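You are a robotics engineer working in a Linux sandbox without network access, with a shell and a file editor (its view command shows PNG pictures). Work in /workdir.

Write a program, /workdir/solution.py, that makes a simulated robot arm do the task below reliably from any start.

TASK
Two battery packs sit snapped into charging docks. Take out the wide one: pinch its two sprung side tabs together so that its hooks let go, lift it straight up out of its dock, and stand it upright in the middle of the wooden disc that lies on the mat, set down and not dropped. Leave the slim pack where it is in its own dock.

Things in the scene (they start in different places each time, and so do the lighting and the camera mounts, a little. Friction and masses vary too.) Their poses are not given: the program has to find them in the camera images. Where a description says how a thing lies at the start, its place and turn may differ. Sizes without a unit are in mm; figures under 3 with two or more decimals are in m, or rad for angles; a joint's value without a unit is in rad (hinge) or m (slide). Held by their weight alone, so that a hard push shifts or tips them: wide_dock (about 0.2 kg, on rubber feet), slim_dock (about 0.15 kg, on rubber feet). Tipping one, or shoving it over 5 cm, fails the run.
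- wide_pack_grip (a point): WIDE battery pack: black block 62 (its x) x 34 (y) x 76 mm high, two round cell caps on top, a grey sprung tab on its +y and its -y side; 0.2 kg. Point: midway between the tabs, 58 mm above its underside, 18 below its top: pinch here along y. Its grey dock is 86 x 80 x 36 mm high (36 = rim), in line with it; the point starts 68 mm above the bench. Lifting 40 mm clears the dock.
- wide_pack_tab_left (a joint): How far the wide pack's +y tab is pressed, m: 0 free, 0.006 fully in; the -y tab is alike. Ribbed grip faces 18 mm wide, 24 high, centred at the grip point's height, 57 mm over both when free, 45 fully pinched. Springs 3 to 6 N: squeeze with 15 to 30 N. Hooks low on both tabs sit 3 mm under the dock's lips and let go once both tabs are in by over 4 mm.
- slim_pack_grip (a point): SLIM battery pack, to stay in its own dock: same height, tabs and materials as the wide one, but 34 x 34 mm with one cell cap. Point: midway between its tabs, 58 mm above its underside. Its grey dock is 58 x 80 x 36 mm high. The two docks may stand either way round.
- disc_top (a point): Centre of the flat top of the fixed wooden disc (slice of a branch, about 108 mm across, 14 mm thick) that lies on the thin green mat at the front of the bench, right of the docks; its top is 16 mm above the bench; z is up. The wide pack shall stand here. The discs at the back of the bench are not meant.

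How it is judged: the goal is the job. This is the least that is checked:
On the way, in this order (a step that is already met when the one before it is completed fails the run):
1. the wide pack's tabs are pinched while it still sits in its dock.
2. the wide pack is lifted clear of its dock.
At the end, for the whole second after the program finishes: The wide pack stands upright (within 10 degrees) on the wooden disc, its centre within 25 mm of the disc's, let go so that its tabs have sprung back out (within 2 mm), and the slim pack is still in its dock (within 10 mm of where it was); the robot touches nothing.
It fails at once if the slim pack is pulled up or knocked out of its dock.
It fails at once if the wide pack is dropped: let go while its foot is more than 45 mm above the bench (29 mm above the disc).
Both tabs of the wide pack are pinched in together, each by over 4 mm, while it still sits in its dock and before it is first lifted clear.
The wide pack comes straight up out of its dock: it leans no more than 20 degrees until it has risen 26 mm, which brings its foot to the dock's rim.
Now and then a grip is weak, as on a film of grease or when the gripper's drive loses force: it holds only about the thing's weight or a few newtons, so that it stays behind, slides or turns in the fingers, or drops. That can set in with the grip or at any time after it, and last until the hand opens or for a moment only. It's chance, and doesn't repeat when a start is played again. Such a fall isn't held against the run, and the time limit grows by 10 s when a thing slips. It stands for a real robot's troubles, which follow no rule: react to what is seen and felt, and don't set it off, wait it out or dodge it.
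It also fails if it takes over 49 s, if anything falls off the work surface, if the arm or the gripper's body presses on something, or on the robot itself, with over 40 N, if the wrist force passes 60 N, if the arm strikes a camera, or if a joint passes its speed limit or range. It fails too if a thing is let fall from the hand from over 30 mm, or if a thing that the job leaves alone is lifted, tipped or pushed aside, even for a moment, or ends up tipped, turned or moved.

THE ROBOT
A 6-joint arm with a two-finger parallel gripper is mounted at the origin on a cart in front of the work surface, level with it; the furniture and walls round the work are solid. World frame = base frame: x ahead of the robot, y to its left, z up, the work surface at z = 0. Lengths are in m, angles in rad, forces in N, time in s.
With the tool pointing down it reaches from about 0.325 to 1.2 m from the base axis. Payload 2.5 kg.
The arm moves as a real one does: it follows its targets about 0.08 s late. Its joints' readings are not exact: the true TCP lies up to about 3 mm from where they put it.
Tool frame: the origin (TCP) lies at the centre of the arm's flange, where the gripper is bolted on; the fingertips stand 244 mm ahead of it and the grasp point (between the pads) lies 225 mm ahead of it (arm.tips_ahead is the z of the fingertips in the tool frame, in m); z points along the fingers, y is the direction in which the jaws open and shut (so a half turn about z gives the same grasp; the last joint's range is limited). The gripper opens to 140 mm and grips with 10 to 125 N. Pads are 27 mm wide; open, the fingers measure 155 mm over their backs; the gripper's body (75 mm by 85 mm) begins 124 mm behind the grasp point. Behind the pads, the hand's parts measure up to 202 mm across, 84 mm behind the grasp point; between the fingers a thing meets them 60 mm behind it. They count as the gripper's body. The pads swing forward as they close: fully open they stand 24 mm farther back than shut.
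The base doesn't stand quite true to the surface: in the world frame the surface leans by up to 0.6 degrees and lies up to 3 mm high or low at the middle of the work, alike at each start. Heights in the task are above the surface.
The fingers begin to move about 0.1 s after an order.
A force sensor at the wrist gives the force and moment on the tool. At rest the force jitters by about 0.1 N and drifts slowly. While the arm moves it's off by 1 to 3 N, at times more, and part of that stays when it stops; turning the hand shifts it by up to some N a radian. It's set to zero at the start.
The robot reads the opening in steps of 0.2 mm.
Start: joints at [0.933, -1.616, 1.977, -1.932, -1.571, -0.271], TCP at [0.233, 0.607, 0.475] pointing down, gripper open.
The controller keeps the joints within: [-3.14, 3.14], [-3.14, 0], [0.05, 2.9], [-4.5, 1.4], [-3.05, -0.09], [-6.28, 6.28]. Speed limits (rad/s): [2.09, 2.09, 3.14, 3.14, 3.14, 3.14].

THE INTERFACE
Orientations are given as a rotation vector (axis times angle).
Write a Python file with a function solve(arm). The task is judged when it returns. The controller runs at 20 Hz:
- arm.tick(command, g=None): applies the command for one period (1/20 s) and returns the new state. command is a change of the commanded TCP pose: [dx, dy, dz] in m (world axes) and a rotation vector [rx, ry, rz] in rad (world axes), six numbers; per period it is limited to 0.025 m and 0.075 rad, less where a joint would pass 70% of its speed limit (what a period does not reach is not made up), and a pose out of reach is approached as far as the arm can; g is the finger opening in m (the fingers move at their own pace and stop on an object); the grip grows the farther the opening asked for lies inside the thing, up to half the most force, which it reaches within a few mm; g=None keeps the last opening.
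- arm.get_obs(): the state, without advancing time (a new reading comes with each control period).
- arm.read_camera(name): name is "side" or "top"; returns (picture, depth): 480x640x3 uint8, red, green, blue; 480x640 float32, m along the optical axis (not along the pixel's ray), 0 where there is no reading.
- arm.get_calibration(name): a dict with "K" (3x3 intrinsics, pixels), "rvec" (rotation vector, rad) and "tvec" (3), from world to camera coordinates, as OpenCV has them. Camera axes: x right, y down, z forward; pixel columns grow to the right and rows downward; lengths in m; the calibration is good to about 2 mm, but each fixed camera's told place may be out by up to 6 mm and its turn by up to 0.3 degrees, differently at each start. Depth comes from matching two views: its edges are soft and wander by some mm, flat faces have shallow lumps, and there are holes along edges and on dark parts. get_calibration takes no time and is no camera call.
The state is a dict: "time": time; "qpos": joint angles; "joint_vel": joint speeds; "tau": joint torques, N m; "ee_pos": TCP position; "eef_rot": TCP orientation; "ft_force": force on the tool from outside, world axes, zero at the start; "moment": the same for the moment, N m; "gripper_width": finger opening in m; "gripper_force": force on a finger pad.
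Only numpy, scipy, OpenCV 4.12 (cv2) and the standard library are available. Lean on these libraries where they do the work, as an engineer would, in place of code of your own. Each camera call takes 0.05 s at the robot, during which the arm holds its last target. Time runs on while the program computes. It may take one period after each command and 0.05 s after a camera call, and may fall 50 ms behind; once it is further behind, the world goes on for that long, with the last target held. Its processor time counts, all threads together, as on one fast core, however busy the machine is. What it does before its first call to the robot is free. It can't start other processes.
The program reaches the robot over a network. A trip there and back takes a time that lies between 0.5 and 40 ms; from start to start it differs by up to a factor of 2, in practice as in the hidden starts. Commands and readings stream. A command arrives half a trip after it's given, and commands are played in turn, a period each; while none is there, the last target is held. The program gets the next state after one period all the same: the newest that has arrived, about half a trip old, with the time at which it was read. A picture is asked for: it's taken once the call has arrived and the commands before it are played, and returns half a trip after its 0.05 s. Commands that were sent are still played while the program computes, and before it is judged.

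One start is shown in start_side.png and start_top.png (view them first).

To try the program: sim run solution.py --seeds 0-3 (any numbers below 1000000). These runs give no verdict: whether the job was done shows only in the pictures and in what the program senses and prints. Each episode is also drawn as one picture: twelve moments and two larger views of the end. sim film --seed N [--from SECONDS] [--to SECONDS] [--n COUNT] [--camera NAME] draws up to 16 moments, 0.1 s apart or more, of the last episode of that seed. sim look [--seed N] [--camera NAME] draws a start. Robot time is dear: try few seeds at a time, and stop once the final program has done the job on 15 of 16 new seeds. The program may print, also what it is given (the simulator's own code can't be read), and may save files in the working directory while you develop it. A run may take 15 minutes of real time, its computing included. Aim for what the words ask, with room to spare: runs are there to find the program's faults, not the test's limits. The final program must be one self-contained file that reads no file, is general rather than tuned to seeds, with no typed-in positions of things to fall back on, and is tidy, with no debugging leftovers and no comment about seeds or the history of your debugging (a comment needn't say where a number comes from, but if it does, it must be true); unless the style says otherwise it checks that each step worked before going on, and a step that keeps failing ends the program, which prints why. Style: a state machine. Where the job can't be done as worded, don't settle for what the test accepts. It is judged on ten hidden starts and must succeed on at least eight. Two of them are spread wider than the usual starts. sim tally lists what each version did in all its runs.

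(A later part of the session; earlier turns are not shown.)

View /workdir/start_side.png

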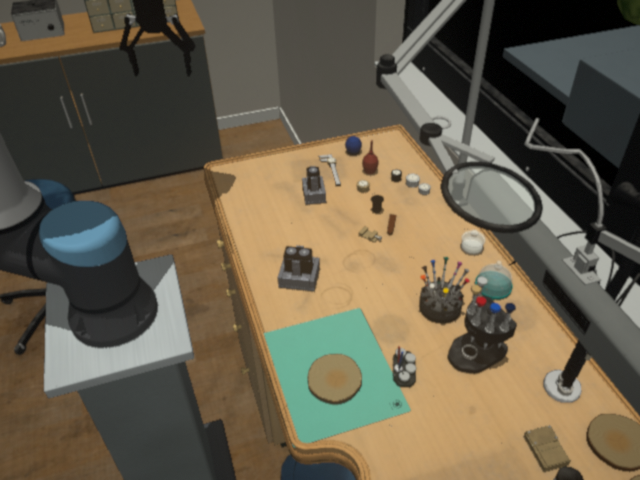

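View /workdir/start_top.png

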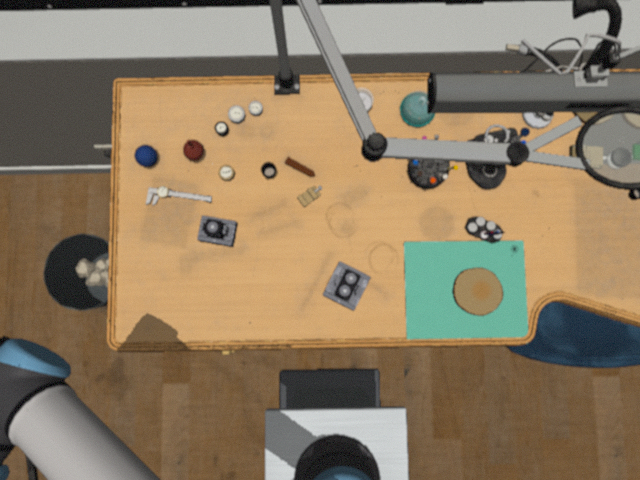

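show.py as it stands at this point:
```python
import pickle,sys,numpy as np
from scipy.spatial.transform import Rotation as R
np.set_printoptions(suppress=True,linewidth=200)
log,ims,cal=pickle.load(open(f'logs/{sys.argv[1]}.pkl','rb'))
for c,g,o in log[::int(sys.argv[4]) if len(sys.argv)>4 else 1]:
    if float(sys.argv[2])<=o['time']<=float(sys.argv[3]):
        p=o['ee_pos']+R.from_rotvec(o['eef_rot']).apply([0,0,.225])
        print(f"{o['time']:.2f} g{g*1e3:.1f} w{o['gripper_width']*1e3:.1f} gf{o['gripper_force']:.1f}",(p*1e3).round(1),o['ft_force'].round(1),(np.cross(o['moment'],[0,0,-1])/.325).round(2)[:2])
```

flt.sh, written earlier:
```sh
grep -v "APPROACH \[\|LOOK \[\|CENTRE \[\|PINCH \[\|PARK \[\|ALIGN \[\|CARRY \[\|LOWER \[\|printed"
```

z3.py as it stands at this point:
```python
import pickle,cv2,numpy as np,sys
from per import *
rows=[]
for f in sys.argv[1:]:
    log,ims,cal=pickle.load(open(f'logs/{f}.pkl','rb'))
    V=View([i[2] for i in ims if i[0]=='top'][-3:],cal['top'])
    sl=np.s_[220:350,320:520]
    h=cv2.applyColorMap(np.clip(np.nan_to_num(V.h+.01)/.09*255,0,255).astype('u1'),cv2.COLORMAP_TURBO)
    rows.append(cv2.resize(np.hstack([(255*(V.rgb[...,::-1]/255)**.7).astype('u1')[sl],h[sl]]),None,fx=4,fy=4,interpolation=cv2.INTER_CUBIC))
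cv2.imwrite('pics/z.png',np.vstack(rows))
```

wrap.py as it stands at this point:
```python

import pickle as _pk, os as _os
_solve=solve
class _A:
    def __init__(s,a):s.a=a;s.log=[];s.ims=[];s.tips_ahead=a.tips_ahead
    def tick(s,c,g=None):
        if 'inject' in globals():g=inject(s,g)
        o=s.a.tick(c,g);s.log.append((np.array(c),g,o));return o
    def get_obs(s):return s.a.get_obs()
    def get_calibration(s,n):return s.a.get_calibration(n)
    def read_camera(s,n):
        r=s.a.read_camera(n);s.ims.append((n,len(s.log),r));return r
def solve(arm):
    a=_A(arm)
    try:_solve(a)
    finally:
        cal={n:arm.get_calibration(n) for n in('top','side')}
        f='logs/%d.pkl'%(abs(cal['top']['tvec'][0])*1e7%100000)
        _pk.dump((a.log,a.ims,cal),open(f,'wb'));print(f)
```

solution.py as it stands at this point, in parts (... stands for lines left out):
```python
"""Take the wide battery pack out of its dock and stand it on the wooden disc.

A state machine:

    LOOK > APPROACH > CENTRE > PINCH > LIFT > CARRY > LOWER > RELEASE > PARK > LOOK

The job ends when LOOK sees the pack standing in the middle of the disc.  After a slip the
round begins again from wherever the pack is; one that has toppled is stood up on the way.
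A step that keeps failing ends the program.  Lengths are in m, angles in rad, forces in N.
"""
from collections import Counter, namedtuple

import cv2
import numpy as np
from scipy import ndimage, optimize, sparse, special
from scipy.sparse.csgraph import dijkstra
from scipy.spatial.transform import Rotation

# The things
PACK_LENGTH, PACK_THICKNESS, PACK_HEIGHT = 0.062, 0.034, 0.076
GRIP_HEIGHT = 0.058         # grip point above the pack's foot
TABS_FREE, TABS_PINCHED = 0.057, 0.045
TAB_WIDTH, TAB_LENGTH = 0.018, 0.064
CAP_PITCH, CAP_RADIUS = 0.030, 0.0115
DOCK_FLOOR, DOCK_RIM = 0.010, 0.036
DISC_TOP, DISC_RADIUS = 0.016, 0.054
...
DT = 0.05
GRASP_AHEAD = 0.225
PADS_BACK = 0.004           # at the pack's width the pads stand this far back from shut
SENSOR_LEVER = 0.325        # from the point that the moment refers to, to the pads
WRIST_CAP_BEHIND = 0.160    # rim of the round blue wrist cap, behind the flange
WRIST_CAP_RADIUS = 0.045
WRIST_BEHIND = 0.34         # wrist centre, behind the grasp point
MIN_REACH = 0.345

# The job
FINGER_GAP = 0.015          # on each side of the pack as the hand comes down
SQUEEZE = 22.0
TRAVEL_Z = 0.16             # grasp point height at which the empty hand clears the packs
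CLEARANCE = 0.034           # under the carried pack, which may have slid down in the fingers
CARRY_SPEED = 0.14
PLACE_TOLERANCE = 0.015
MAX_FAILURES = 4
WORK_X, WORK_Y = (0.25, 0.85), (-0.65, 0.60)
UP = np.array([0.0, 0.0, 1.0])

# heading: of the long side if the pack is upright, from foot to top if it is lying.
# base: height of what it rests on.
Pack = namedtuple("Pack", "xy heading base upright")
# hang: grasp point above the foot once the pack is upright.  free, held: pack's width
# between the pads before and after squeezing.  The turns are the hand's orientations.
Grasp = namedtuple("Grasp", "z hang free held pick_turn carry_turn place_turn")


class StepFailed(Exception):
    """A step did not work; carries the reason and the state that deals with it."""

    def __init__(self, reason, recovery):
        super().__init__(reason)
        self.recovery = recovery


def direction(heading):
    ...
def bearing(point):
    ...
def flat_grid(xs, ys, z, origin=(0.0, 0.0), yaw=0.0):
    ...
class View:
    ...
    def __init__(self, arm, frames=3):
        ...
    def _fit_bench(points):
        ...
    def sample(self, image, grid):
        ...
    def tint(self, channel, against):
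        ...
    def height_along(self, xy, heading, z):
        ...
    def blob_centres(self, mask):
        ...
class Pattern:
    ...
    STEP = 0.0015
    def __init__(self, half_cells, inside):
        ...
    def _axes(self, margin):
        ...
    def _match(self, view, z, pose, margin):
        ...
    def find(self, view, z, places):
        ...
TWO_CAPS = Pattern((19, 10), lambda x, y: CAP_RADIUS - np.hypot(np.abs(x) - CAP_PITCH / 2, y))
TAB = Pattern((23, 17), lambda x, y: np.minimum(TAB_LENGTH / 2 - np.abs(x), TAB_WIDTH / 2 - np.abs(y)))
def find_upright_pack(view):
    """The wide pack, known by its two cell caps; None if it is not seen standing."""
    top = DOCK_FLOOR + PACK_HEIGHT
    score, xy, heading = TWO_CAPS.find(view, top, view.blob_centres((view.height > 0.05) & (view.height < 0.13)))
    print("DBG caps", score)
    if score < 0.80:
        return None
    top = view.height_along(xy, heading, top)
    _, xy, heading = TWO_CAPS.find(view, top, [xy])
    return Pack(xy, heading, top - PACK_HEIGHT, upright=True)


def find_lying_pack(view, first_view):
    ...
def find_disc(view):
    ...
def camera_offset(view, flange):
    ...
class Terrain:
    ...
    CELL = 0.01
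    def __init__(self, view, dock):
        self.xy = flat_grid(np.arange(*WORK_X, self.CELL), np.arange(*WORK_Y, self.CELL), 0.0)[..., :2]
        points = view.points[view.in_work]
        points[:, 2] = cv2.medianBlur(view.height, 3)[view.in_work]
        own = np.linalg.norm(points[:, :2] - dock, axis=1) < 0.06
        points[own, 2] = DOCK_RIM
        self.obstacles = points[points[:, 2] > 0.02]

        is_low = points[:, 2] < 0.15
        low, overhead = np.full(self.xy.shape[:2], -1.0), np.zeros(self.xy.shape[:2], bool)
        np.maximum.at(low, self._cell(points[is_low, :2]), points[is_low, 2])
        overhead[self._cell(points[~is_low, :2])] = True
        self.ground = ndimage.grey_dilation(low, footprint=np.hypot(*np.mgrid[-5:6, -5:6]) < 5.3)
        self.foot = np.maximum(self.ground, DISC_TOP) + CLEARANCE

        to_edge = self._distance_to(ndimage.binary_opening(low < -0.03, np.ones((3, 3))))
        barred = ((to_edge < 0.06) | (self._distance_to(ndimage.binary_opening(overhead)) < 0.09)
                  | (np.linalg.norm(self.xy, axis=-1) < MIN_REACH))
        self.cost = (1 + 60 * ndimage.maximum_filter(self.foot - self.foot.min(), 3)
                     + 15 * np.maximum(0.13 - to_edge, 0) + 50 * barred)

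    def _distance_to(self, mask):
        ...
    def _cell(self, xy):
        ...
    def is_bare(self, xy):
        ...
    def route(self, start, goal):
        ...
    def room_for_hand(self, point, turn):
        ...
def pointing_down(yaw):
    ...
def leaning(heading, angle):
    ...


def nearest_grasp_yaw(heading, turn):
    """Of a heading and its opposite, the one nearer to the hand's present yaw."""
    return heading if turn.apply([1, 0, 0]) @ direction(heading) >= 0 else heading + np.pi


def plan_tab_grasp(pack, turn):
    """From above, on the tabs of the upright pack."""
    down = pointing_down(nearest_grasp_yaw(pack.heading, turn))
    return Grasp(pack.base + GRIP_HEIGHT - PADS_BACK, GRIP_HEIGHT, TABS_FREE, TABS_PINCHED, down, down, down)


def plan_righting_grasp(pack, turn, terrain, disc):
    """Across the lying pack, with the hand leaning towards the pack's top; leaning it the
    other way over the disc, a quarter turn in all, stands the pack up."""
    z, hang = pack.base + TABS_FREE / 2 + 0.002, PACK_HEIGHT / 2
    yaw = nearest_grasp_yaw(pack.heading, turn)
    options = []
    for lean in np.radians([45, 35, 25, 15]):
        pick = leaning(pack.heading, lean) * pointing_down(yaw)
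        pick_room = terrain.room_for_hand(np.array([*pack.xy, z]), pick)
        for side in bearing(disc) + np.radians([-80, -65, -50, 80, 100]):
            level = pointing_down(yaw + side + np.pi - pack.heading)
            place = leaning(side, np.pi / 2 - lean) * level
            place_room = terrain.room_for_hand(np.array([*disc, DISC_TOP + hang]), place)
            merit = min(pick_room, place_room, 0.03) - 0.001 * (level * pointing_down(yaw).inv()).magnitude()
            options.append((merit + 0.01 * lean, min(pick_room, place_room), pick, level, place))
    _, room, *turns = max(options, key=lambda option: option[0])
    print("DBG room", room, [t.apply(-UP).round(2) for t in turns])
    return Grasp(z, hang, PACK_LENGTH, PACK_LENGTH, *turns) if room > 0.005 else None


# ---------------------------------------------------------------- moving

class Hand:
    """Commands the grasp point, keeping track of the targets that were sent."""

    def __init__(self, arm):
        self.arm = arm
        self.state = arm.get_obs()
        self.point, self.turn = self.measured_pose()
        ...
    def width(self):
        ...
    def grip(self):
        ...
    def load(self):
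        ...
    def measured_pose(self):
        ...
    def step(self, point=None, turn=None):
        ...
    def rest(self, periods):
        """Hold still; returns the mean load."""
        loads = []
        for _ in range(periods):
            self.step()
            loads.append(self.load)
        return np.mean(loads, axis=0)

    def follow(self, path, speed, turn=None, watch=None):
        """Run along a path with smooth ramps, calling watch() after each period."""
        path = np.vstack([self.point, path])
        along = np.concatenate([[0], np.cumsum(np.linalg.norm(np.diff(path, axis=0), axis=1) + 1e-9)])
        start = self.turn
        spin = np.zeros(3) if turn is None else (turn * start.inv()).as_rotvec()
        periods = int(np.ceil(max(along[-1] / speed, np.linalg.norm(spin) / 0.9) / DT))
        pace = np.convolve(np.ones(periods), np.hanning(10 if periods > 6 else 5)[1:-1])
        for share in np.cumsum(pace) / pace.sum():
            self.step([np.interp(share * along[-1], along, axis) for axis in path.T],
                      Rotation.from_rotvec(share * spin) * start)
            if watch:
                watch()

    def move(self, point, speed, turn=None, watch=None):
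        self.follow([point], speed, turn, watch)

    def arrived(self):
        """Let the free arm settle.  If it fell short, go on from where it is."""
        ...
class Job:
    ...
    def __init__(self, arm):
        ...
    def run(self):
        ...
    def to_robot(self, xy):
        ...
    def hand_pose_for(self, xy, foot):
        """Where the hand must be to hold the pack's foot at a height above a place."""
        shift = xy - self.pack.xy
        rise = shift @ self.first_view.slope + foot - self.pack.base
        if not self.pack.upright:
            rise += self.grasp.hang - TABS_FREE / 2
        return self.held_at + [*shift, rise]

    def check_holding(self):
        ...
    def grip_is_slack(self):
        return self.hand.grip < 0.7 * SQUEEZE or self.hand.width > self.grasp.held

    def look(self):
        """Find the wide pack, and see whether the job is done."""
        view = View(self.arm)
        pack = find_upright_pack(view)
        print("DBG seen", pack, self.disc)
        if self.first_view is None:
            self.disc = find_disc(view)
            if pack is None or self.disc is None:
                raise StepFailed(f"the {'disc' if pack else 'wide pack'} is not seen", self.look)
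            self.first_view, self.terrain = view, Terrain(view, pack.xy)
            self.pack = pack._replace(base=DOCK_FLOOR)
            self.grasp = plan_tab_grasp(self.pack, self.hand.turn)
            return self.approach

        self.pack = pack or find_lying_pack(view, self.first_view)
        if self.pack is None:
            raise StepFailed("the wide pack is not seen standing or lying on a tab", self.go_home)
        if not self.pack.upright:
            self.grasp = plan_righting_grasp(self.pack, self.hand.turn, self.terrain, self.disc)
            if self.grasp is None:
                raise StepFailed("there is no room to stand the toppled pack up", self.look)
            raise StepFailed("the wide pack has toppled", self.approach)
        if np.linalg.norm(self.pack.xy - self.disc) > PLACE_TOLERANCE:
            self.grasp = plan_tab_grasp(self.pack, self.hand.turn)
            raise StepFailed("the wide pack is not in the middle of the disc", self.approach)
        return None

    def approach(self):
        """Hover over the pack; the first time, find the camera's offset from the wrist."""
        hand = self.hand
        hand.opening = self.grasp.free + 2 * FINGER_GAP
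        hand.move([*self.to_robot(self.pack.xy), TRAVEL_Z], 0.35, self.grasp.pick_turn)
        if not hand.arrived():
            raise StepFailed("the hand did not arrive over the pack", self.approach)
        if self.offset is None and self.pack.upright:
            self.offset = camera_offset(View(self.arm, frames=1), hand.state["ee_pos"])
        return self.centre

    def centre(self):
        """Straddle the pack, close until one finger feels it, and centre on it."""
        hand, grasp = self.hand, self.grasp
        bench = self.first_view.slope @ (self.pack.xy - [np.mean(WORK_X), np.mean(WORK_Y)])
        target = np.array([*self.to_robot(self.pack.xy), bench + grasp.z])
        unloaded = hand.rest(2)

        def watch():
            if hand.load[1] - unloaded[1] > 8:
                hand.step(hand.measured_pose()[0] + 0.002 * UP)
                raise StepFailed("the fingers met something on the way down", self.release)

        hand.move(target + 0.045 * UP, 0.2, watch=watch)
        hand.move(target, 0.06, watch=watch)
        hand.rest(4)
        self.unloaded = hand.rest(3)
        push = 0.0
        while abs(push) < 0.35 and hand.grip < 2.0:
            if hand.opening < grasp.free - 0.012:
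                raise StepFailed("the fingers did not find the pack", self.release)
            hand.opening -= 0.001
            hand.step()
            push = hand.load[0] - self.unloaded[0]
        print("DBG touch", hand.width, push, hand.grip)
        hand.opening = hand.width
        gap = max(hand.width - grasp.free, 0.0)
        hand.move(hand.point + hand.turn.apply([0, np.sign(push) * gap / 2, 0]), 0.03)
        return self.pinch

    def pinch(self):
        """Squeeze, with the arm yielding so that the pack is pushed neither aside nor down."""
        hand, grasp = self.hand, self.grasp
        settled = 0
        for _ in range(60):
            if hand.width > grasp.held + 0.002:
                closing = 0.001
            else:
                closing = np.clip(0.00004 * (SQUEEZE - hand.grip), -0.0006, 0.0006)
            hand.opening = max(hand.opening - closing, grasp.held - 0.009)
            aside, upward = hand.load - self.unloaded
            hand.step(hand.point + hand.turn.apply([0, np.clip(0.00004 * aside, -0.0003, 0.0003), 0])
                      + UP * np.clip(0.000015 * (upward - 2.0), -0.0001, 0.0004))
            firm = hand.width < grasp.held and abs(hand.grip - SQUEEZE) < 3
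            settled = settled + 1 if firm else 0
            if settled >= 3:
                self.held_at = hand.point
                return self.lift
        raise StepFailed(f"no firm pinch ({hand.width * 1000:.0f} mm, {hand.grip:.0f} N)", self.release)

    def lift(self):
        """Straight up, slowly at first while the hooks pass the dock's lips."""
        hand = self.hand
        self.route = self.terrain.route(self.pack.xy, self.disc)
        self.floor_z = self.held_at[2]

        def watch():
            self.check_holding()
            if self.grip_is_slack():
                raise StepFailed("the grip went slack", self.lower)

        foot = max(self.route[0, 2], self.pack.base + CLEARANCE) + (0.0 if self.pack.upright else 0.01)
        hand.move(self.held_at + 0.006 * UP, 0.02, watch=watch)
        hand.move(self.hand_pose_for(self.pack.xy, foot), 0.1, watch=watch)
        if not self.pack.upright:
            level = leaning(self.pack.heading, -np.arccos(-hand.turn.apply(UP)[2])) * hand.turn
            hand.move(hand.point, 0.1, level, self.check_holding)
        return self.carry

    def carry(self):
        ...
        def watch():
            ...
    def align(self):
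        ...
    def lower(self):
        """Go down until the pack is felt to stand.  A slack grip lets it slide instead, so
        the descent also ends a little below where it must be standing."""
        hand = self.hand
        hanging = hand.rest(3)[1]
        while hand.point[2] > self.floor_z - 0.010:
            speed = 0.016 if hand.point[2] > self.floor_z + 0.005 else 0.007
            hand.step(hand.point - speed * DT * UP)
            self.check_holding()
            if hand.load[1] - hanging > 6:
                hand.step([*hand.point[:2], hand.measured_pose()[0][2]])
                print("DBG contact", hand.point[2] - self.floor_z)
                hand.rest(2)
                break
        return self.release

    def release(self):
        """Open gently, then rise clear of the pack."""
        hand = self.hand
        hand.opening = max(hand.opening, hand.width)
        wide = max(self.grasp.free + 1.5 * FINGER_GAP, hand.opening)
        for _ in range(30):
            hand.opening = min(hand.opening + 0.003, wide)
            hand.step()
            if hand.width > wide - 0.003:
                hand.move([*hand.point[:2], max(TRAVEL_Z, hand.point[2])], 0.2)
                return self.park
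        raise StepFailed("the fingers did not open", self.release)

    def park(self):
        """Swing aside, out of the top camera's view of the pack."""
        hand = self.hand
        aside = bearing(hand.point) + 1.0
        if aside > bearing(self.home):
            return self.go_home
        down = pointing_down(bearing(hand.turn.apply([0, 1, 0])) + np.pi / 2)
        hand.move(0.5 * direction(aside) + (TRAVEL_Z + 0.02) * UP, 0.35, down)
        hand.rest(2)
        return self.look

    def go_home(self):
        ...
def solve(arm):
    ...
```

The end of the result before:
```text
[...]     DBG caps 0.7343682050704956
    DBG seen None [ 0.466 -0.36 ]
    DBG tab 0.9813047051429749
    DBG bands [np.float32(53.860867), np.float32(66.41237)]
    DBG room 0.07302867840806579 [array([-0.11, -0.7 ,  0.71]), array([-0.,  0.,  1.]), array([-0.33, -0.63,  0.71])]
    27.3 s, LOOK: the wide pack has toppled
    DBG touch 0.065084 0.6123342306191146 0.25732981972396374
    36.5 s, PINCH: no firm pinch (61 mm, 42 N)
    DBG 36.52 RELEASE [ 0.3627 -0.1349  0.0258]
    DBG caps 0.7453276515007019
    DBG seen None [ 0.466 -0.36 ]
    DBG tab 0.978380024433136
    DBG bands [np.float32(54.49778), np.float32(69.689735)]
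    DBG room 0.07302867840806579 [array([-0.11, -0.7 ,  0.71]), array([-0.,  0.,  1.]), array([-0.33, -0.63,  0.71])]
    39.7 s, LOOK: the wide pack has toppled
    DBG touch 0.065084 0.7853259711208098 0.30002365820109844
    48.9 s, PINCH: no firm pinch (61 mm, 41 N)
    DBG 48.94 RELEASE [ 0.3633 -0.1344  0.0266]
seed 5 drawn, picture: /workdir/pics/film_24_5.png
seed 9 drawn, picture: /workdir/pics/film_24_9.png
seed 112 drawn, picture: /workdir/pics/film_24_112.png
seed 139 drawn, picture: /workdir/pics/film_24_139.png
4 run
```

```bash
cd /workdir; python3 show.py 12193 20.3 22.6; echo; python3 show.py 36485 18.8 19.7; echo;  python3 show.py 36485 11.9 12.6; python3 z3.py 36485 55145; sim film --seed 112 --from 11.9 --to 13 --n 12
```

View /workdir/pics/z.png

View /workdir/pics/film_24_139.png

```text

18.83 g92.0 w92.0 gf0.0 [422.4 -98.3  53.7] [-0.4  0.3 -0.4] [-1.37 -1.33]
18.88 g92.0 w92.0 gf0.0 [422.4 -98.3  50.9] [-1.2  0.  -0.5] [-1.38 -1.31]
18.93 g92.0 w92.0 gf0.0 [422.4 -98.3  48.1] [-1.5  0.7 -0.2] [-1.38 -1.32]
18.98 g92.0 w92.0 gf0.0 [422.4 -98.3  45.3] [-1.3 -0.4  0.1] [-1.37 -1.33]
19.03 g92.0 w92.0 gf0.0 [422.4 -98.3  42.4] [-0.8  0.1 -0.1] [-1.35 -1.33]
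19.08 g92.0 w92.0 gf0.0 [422.4 -98.3  39.6] [-1.   0.6 -0.7] [-1.4  -1.34]
19.13 g92.0 w92.0 gf0.0 [422.4 -98.3  36.8] [-0.7  0.2  1.1] [-1.36 -1.27]
19.18 g92.0 w92.0 gf0.0 [422.4 -98.3  34. ] [-0.5 -1.   0.6] [-1.38 -1.28]
19.23 g92.0 w92.0 gf0.0 [422.4 -98.3  31.3] [-0.5 -0.  -0.1] [-1.37 -1.32]
19.28 g92.0 w92.0 gf5.0 [422.4 -98.2  28.9] [-2.5  0.5  8.3] [ 0.22 -0.71]
19.33 g92.0 w92.0 gf25.0 [423.1 -98.8  27.6] [-18.3  10.1  49.7] [-6.28 12.45]
19.38 g92.0 w92.0 gf15.2 [423.2 -98.9  28.1] [-15.4  10.3  26.8] [-8.79 10.6 ]
19.43 g92.0 w92.0 gf0.0 [422.5 -98.3  29.8] [-1.5  0.1  0.9] [-1.41 -1.12]
19.48 g92.0 w92.0 gf0.0 [422.5 -98.3  30.8] [-0.9 -0.2  0.5] [-1.33 -1.28]
19.53 g92.0 w92.0 gf0.0 [422.4 -98.3  31.4] [-0.1 -0.1 -0.7] [-1.41 -1.34]
19.58 g92.0 w92.0 gf0.0 [422.3 -98.2  32.7] [-1.1 -0.1 -1.4] [-1.46 -1.4 ]
19.63 g92.0 w92.0 gf0.0 [422.2 -98.1  35.5] [-0.8 -0.9 -1.3] [-1.49 -1.48]
19.68 g92.0 w92.0 gf0.0 [422.1 -98.   40.3] [-1.2 -0.9 -0.7] [-1.5  -1.42]

11.90 g39.7 w40.5 gf21.5 [510.  -16.  110.5] [-1.1  0.4 -0.5] [-0.03  0.07]
11.95 g39.7 w40.5 gf21.5 [506.8 -22.1 110.6] [-0.1 -0.8 -2.4] [-0.02  0.05]
12.00 g62.0 w40.5 gf21.5 [503.9 -28.3 110.5] [ 0.4  0.4 -2.9] [-0.14  0.06]
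12.05 g62.0 w40.5 gf21.5 [501.3 -34.8 110.2] [-0.3 -0.6 -2.5] [-0.02 -0.01]
12.10 g62.0 w44.5 gf5.0 [498.9 -41.2 109.7] [ 0.7  0.  -1.2] [0.   0.01]
12.15 g62.0 w56.6 gf0.1 [496.5 -47.7 109.1] [ 0.1 -0.1 -1. ] [-0.11  0.19]
12.20 g62.0 w61.9 gf0.0 [494.9 -52.5 108.7] [-1.1 -2.   0.6] [-0.3 -1. ]
12.25 g62.0 w61.9 gf0.0 [494.4 -54.3 108.5] [-0.8 -0.6 -0.2] [-0.13 -0.33]
12.30 g62.0 w61.9 gf0.0 [494.2 -54.7 108.5] [-0.7 -0.1 -0.2] [-0.05 -0.09]
12.35 g62.0 w61.9 gf0.0 [494.3 -54.7 108.4] [-0.7  0.2 -0.2] [-0.01 -0.03]
12.40 g67.9 w61.9 gf0.0 [494.3 -54.7 108. ] [-0.7  0.7 -0.6] [-0.01  0.  ]
12.45 g70.9 w61.9 gf0.0 [494.2 -54.7 107.8] [-0.7  0.5 -0.2] [-0.01  0.  ]
12.50 g73.9 w65.9 gf0.0 [494.2 -54.6 107.7] [-1.1  0.4 -0.1] [-0.    0.02]
12.55 g76.9 w70.2 gf0.0 [494.2 -54.6 107.7] [-0.9  0.3 -0.1] [-0.01 -0.02]
12.60 g79.5 w73.1 gf0.0 [494.3 -54.6 107.7] [-0.7  0.3  0.2] [-0.03 -0.  ]
picture: /workdir/pics/part_1_112.png
```

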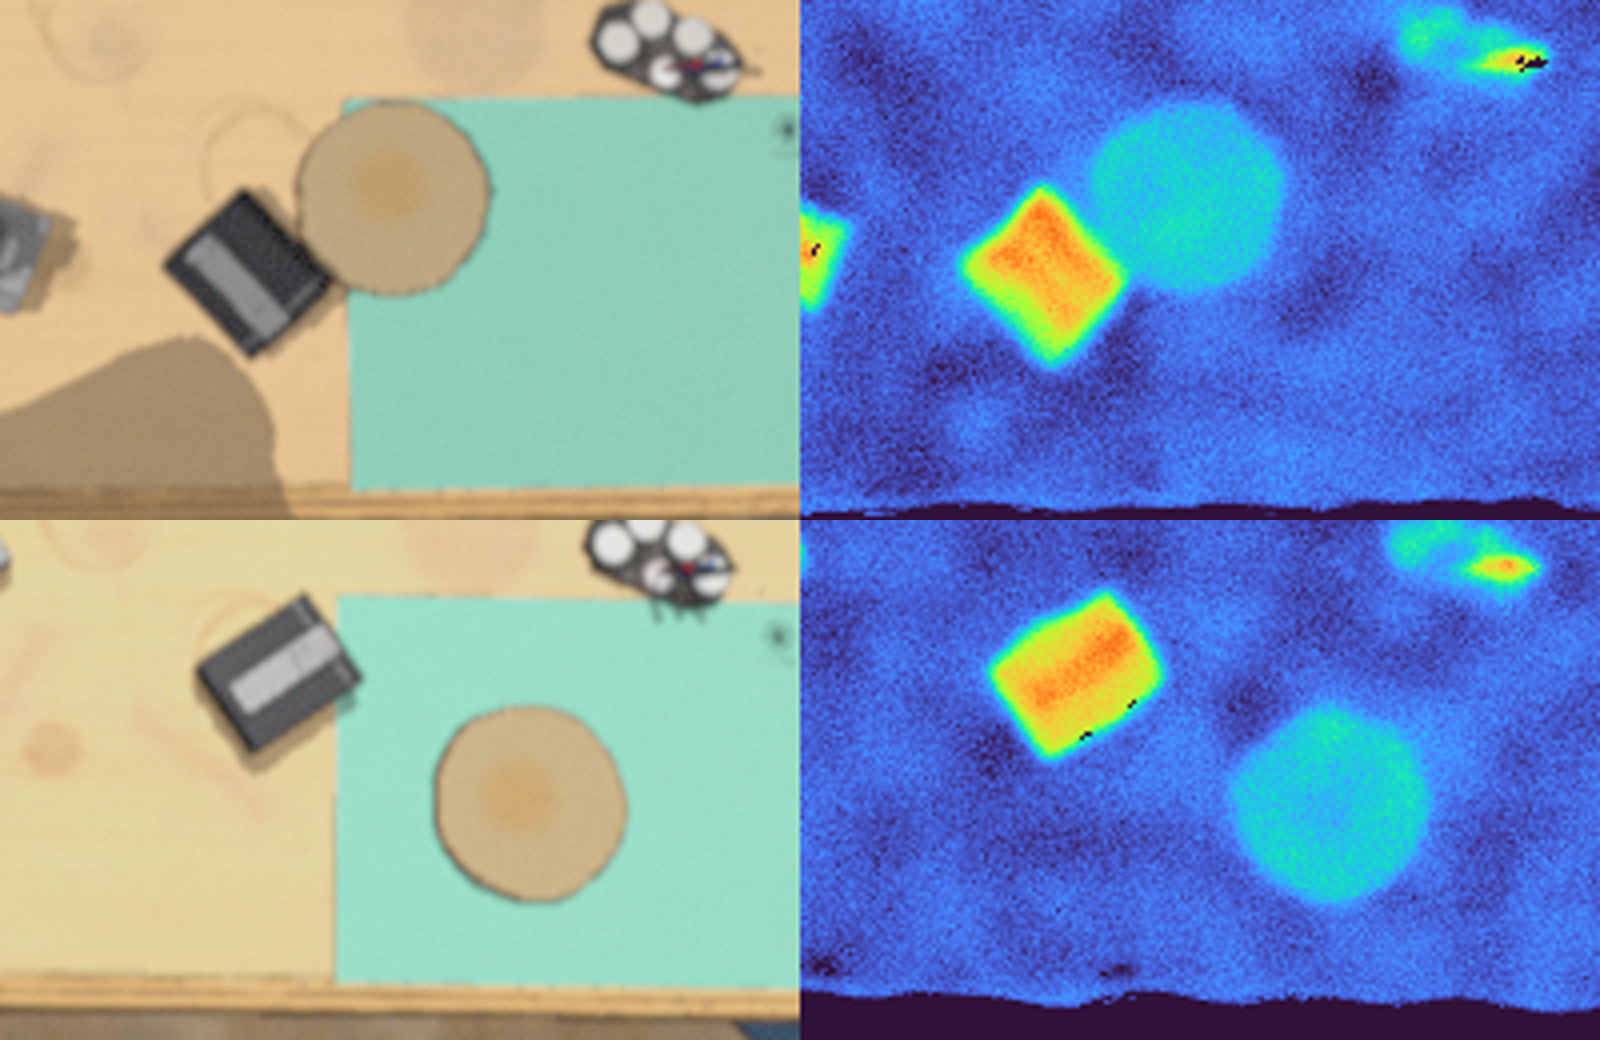

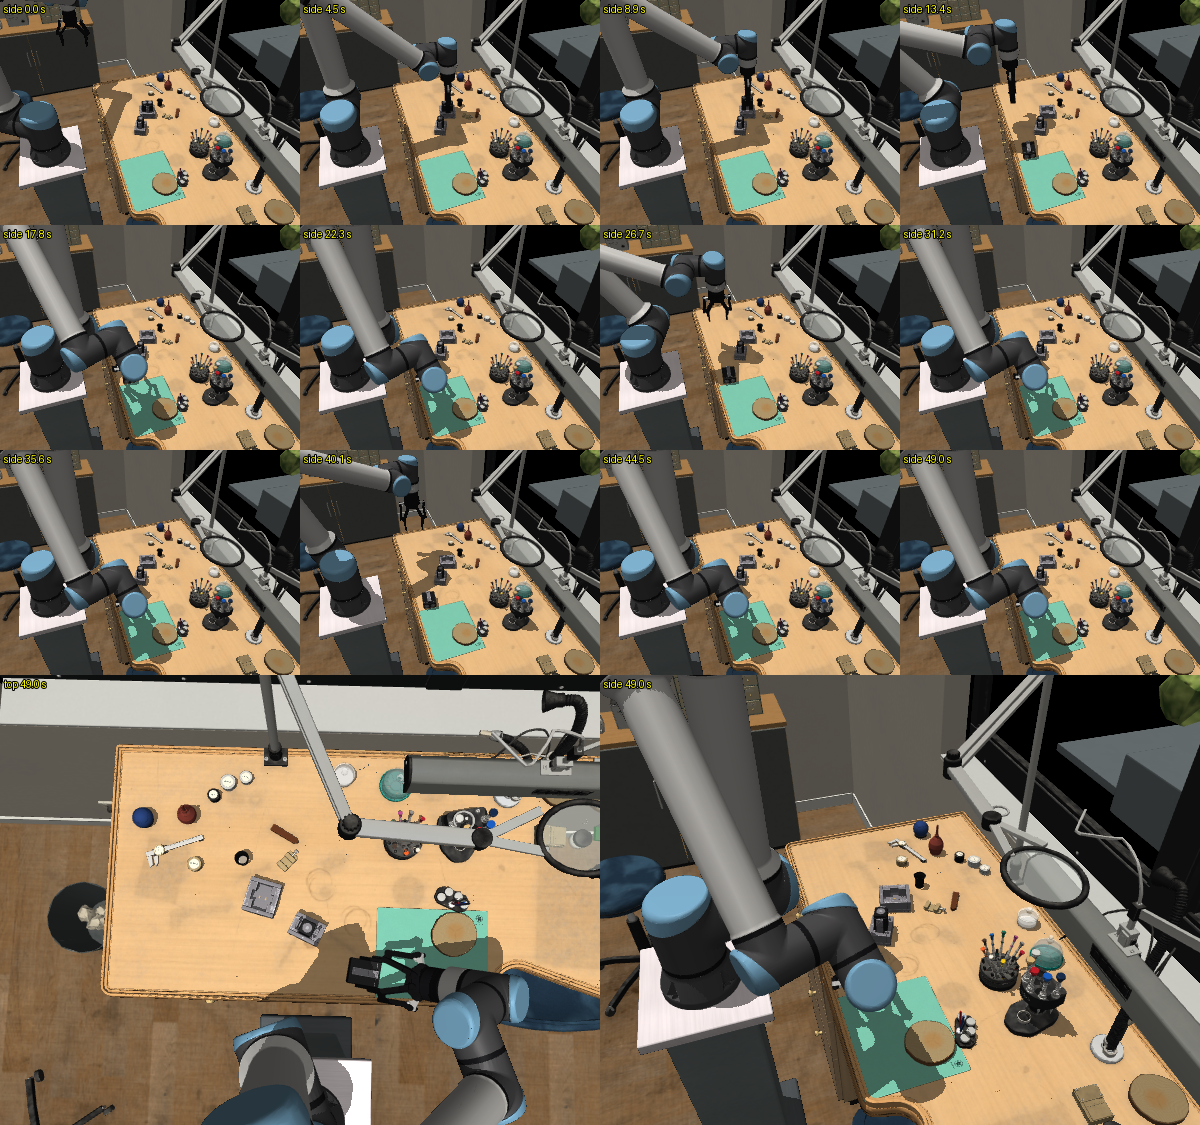

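```bash
cd /workdir; cat > ed.py <<'E'
import re
s=open('solution.py').read()
def rep(a,b):
    global s
    assert s.count(a)==1,(s.count(a),a);s=s.replace(a,b)
def between(a,b,new):
    global s
    i=s.index(a);j=s.index(b,i);s=s[:i]+new+s[j:]
rep("LOOK > APPROACH > CENTRE > PINCH > LIFT > CARRY > LOWER > RELEASE > PARK > LOOK","LOOK > APPROACH > STRADDLE > CENTRE > PINCH > LIFT > CARRY > ALIGN > LOWER > RELEASE > PARK")
rep("The job ends when LOOK sees the pack standing in the middle of the disc.  After a slip the\nround begins again from wherever the pack is; one that has toppled is stood up on the way.",
"and LOOK again, which ends the job if the pack stands in the middle of the disc.  After a slip\nthe round starts again from wherever the pack is; one that has toppled is stood up on the way.")
rep("FINGER_GAP = 0.015 ","FINGER_GAP = 0.018 ")
rep("MIN_REACH = 0.345\n","MIN_REACH = 0.345\nTURN_SPEED = 0.9\nGRIP_RATE_TABS, GRIP_RATE_BODY = 5500.0, 28000.0    # grip force gained per m of closing\n")
between("# hang: grasp point","\n\nclass StepFailed",'''# z, hang: grasp point above the bench when picking, and above the upright pack's foot.
# free, held: pack's width between the pads before and after squeezing.
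# The turns are the hand's orientations.
Grasp = namedtuple("Grasp", "z hang free held grip_rate pick_turn carry_turn place_turn")
''')
rep("if score < 0.80:","if score < 0.84:")
between("        points = view.points[view.in_work]\n","        own =",'''        heights = cv2.medianBlur(view.height, 3)
        steep = cv2.morphologyEx(heights, cv2.MORPH_GRADIENT, np.ones((3, 3))) > 0.04
        solid = view.in_work & ~(steep & (heights > 0.10))      # not the smear round high edges
        points = np.column_stack([view.points[solid][:, :2], heights[solid]])
''')
between("def plan_tab_grasp","def plan_righting_grasp",'''def upright(turn):
    """The hand turned about its jaws' line until it points down."""
    return pointing_down(bearing(turn.apply([0, 1, 0])) + np.pi / 2)


def plan_tab_grasp(pack, turn, disc):
    """From above, on the tabs of the upright pack.  It travels with its long side along
    the way, so that it is less likely to topple should it slip out."""
    pick = pointing_down(nearest_grasp_yaw(pack.heading, turn))
    far = np.linalg.norm(disc - pack.xy) > 0.1
    carry = pointing_down(nearest_grasp_yaw(bearing(disc - pack.xy), pick)) if far else pick
    hang = GRIP_HEIGHT - PADS_BACK
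    return Grasp(pack.base + hang, hang, TABS_FREE, TABS_PINCHED, GRIP_RATE_TABS, pick, carry, carry)


''')
rep("TABS_FREE / 2 + 0.002, PACK","TABS_FREE / 2 + 0.005, PACK")
rep("PACK_LENGTH, PACK_LENGTH, *turns)","PACK_LENGTH, PACK_LENGTH, GRIP_RATE_BODY, *turns)")
between("    def follow(","    def move(",'''    def follow(self, path, speed, turn=None, watch=None):
        """Run along a path and turn meanwhile, calling watch() after each period."""
        path = np.vstack([self.point, path])
        along = np.concatenate([[0], np.cumsum(np.linalg.norm(np.diff(path, axis=0), axis=1) + 1e-9)])
        start = self.turn
        spin = np.zeros(3) if turn is None else (turn * start.inv()).as_rotvec()
        shares = zip_longest(ramp(along[-1] / speed), ramp(np.linalg.norm(spin) / TURN_SPEED), fillvalue=1.0)
        for moved, turned in shares:
            self.step([np.interp(moved * along[-1], along, axis) for axis in path.T],
                      Rotation.from_rotvec(turned * spin) * start)
            if watch:
                watch()

''')
rep("class Hand:",'''def ramp(duration):
    """Share of a move done after each period: a steady pace with a soft start and end."""
    periods = int(duration / DT) + 1
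    pace = np.convolve(np.ones(periods), np.hanning(10 if periods > 6 else 5)[1:-1])
    return np.cumsum(pace) / pace.sum()


class Hand:''')
rep("namedtuple\n\nimport cv2","namedtuple\nfrom itertools import zip_longest\n\nimport cv2")
between("        rise = shift @","        return self.held_at",'''        rise = shift @ self.first_view.slope + foot + self.grasp.hang - self.grasp.z
''')
s=s.replace("plan_tab_grasp(self.pack, self.hand.turn)","plan_tab_grasp(self.pack, self.hand.turn, self.disc)")
between("    def approach(","    def pinch(",'''    def approach(self):
        """Hover over the pack; the first time, find the camera's offset from the wrist."""
        hand = self.hand
        hand.opening = self.grasp.free + 2 * FINGER_GAP
        hand.move([*self.to_robot(self.pack.xy), TRAVEL_Z], 0.35, upright(self.grasp.pick_turn))
        if not hand.arrived():
            raise StepFailed("the hand did not arrive over the pack", self.approach)
        if self.offset is None:
            self.offset = camera_offset(View(self.arm, frames=1), hand.state["ee_pos"])
        return self.straddle

    def straddle(self):
        """Bring the open fingers down on both sides of the pack, feeling the way."""
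        hand = self.hand
        bench = self.first_view.slope @ (self.pack.xy - [np.mean(WORK_X), np.mean(WORK_Y)])
        target = np.array([*self.to_robot(self.pack.xy), bench + self.grasp.z])
        hand.move(target + 0.05 * UP, 0.2, self.grasp.pick_turn)
        if not hand.arrived():
            raise StepFailed("the hand did not arrive beside the pack", self.release)
        unloaded = hand.rest(1)
        while hand.point[2] > target[2]:
            hand.step(hand.point - 0.03 * DT * UP)
            if hand.load[1] - unloaded[1] > 6:
                hand.step(hand.measured_pose()[0] + 0.003 * UP)
                if hand.point[2] > target[2] + 0.010:
                    raise StepFailed("the fingers met something on the way down", self.release)
                break
        hand.rest(4)
        self.unloaded = hand.rest(3)
        return self.centre if self.pack.upright else self.pinch

    def centre(self):
        """Close until one finger feels a tab, then centre the hand on the pack."""
        hand = self.hand
        push = 0.0
        while abs(push) < 0.35 and hand.grip < 2.0:
            if hand.opening < TABS_PINCHED:
                raise StepFailed("the fingers did not find the tabs", self.release)
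            hand.opening -= 0.001
            hand.step()
            push = hand.load[0] - self.unloaded[0]
        print("DBG touch", hand.width, push, hand.grip)
        hand.opening = hand.width
        gap = max(hand.width - TABS_FREE, 0.0)
        hand.move(hand.point + hand.turn.apply([0, np.sign(push) * gap / 2, 0]), 0.03)
        return self.pinch

''')
rep("for _ in range(60):\n            if hand.width > grasp.held + 0.002:","for _ in range(80):\n            if hand.width > grasp.held + 0.003 and hand.grip < SQUEEZE / 2:")
rep("0.00004 * (SQUEEZE - hand.grip)","0.22 * (SQUEEZE - hand.grip) / grasp.grip_rate")
rep("firm = hand.width < grasp.held and abs(hand.grip - SQUEEZE) < 3","firm = not self.grip_is_slack() and abs(hand.grip - SQUEEZE) < 3")
rep("self.hand.width > self.grasp.held\n","self.hand.width > self.grasp.held + 0.001\n")
between("            level = leaning(self.pack.heading, -np","        return self.carry",'''            hand.move(hand.point, 0.1, upright(hand.turn), self.check_holding)
''')
rep("hand.move([*hand.point[:2], max(TRAVEL_Z, hand.point[2])], 0.2)","hand.move(hand.point + 0.06 * UP, 0.2)")
between("        aside = bearing","        hand.rest(2)\n        return self.look\n\n    def go_home",'''        hand.move([*hand.point[:2], max(TRAVEL_Z, hand.point[2])], 0.2, upright(hand.turn))
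        aside = bearing(hand.point) + 1.0
        if aside > bearing(self.home):
            return self.go_home
        hand.move(0.5 * direction(aside) + TRAVEL_Z * UP, 0.35)
''')
open('solution.py','w').write(s)
E
python3 ed.py
cat > off.py <<'E'
import pickle,sys,numpy as np,solution as S
class A:
    def __init__(s,ims,cal):s.ims=[i[2] for i in ims];s.cal=cal
    def read_camera(s,n):return s.ims.pop(0)
    def get_calibration(s,n):return s.cal[n]
for f in sys.argv[1:]:
    log,ims,cal=pickle.load(open(f'logs/{f}.pkl','rb'))
    v0=S.View(A(ims,cal));v=S.View(A(ims[-3:],cal));p=S.find_upright_pack(v0);T=S.Terrain(v0,p.xy);d=S.find_disc(v0)
    l=S.find_lying_pack(v,v0);print(l)
    S.plan_righting_grasp(l,S.pointing_down(0),T,d)
E
python3 off.py 55145 36485 12193
sed -i 's/^        o=s.a.tick(c,g);/        if s.log and s.log[-1][2]["time"]>48.5:raise SystemExit("late")\n        o=s.a.tick(c,g);/' wrap.py
sed -i 's/PINCH \\\[/PINCH \\[\\|STRADDLE \\[/' flt.sh
(cat solution.py wrap.py inj.py; echo YDROP=-0.02) > dev.py; sim run dev.py --seeds 5,9,139 | sh flt.sh
```

```text
DBG caps 0.9858378767967224
DBG disc 0.86026293 0.5217965
DBG tab 0.9720475077629089
DBG bands [np.float32(60.65774), np.float32(75.13861)]
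Pack(xy=array([ 0.48413815, -0.12788031]), heading=np.float64(5.319585079256866), base=-0.002730607956647875, upright=False)
DBG room 0.01708270271610688 [array([ 0.4 , -0.58,  0.71]), array([ 0., -0.,  1.]), array([0.28, 0.65, 0.71])]
DBG caps 0.972333550453186
DBG disc 0.52479225 0.5423899
DBG tab 0.8412174582481384
DBG bands [np.float32(43.362175), np.float32(58.951904)]
Pack(xy=array([ 0.42088618, -0.09446901]), heading=np.float64(3.880064075595387), base=-0.006483219534158709, upright=False)
DBG room 0.04259165627001921 [array([-0.19, -0.17,  0.97]), array([-0.,  0.,  1.]), array([0.51, 0.82, 0.26])]
DBG caps 0.9798106551170349
DBG disc 0.777927 0.4925897
DBG tab 0.9805992245674133
DBG bands [np.float32(75.06109), np.float32(83.46049)]
Pack(xy=array([ 0.37476644, -0.15635899]), heading=np.float64(4.132656493284721), base=-0.0025089084804058095, upright=False)
DBG room 0.03524989104826071 [array([-0.31, -0.48,  0.82]), array([-0.,  0.,  1.]), array([0.4 , 0.72, 0.57])]
seed 5: ran (36.41 s, 0.3 s of it while the program computed)
  peaks (forces smoothed over 0.04 s; joint_speed as a share of its limit): {'wrist_N': 14.13, 'joint_speed': 0.49}
    DBG caps 0.9798106551170349
    DBG seen Pack(xy=array([0.53924592, 0.13370699]), heading=np.float64(2.70328953108315), base=0.010381442844867708, upright=True) None
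    DBG disc 0.777927 0.4925897
    DBG cap 0.044649466034534846 [0.00220453 0.000844  ]
    DBG touch 0.05936 -1.105607549437492 0.492861270904541
    DBG 8.65 LIFT [0.5409 0.1334 0.0659]
    11.9 s, CARRY: the grip went slack
    12.1 s, LOWER: the pack has left the fingers
    DBG 12.10 RELEASE [ 0.4743 -0.0478  0.1039]
    DBG caps 0.9792770743370056
    DBG seen Pack(xy=array([ 0.4520663 , -0.07924093]), heading=np.float64(1.0251681539444917), base=-0.0014809394478797894, upright=True) [ 0.42  -0.342]
    15.2 s, LOOK: the wide pack is not in the middle of the disc
    DBG touch 0.055332 -0.3287932823775352 2.785121686756611
    DBG 23.52 LIFT [ 0.4538 -0.0781  0.053 ]
    DBG contact -0.0013052661831508827
    DBG 31.07 RELEASE [ 0.4217 -0.3409  0.0672]
    DBG caps 0.9768985509872437
    DBG seen Pack(xy=array([ 0.41971356, -0.3410949 ]), heading=np.float64(1.4433579891582091), base=0.015296643018722536, upright=True) [ 0.42  -0.342]
    Done: the wide pack stands on the disc.
    logs/12193.pkl
seed 9: ran (17.92 s, 0.92 s of it while the program computed)
  peaks (forces smoothed over 0.04 s; joint_speed as a share of its limit): {'wrist_N': 11.57, 'joint_speed': 0.43}
    DBG caps 0.9858378767967224
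    DBG seen Pack(xy=array([0.56209982, 0.08131315]), heading=np.float64(0.6009336993675561), base=0.00985997670888901, upright=True) None
    DBG disc 0.86026293 0.5217965
    DBG cap 0.044887655090719486 [-0.00505656 -0.00252638]
    DBG touch 0.059148 -1.0010930474580617 0.4723263345658779
    DBG 8.78 LIFT [0.5562 0.0801 0.0654]
    11.8 s, CARRY: the grip went slack
    12.0 s, LOWER: the pack has left the fingers
    DBG 12.03 RELEASE [ 0.4402 -0.0501  0.1046]
    DBG caps 0.7519619464874268
    DBG seen None [ 0.412 -0.272]
    DBG tab 0.9893027544021606
    DBG bands [np.float32(75.89163), np.float32(61.321896)]
    DBG room -0.05338946824411661 [array([-0.22,  0.13,  0.97]), array([-0., -0.,  1.]), array([ 0.11, -0.96,  0.26])]
    15.1 s, LOOK: there is no room to stand the toppled pack up
    DBG caps 0.7531009912490845
    DBG seen None [ 0.412 -0.272]
    DBG tab 0.9893879890441895
    DBG bands [np.float32(75.83151), np.float32(61.391205)]
    DBG room -0.05343983957623327 [array([-0.22,  0.13,  0.97]), array([-0., -0.,  1.]), array([ 0.11, -0.96,  0.26])]
    15.1 s, LOOK: there is no room to stand the toppled pack up
    DBG caps 0.7524927258491516
    DBG seen None [ 0.412 -0.272]
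    DBG tab 0.9894399642944336
    DBG bands [np.float32(75.6866), np.float32(61.091858)]
    DBG room -0.05338738938902632 [array([-0.22,  0.13,  0.97]), array([-0., -0.,  1.]), array([ 0.11, -0.96,  0.26])]
    15.1 s, LOOK: there is no room to stand the toppled pack up
    DBG caps 0.7519629597663879
    DBG seen None [ 0.412 -0.272]
    DBG tab 0.9891648292541504
    DBG bands [np.float32(75.808395), np.float32(61.22727)]
    DBG room -0.053327092192542225 [array([-0.22,  0.13,  0.97]), array([-0., -0.,  1.]), array([ 0.11, -0.96,  0.26])]
    15.1 s, LOOK: there is no room to stand the toppled pack up
    Giving up: LOOK failed 4 times.
    logs/55145.pkl
seed 139: ran (39.47 s, 0.43 s of it while the program computed)
  peaks (forces smoothed over 0.04 s; joint_speed as a share of its limit): {'wrist_N': 21.94, 'joint_speed': 0.48}
    DBG caps 0.987627387046814
    DBG seen Pack(xy=array([0.54356837, 0.11675727]), heading=np.float64(2.8846260550030967), base=0.01177720481157303, upright=True) None
    DBG disc 0.85397315 0.4954978
    DBG cap 0.044613806364255035 [-0.00069215  0.00330673]
    DBG touch 0.05512 -0.1267278585481162 2.841777764260769
    DBG 8.68 LIFT [0.5429 0.12   0.0653]
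    12.7 s, CARRY: the grip went slack
    12.9 s, LOWER: the pack has left the fingers
    DBG 12.88 RELEASE [ 0.377  -0.0577  0.1042]
    DBG caps 0.7507467865943909
    DBG seen None [ 0.466 -0.36 ]
    DBG tab 0.9860721826553345
    DBG bands [np.float32(69.06288), np.float32(53.885815)]
    DBG room 0.011424773871722582 [array([0.22, 0.13, 0.97]), array([ 0., -0.,  1.]), array([-0.45, -0.86,  0.26])]
    15.9 s, LOOK: the wide pack has toppled
    DBG 23.78 LIFT [ 0.4461 -0.0837  0.0281]
    DBG contact 0.0063645130941386435
    DBG 32.78 RELEASE [ 0.4652 -0.3566  0.0563]
    DBG caps 0.9780230522155762
    DBG seen Pack(xy=array([ 0.46699928, -0.36315563]), heading=np.float64(2.678364936162987), base=0.01561350876092911, upright=True) [ 0.466 -0.36 ]
    Done: the wide pack stands on the disc.
    logs/75804.pkl
seed 5 drawn, picture: /workdir/pics/film_27_5.png
seed 9 drawn, picture: /workdir/pics/film_27_9.png
seed 139 drawn, picture: /workdir/pics/film_27_139.png
3 run
```

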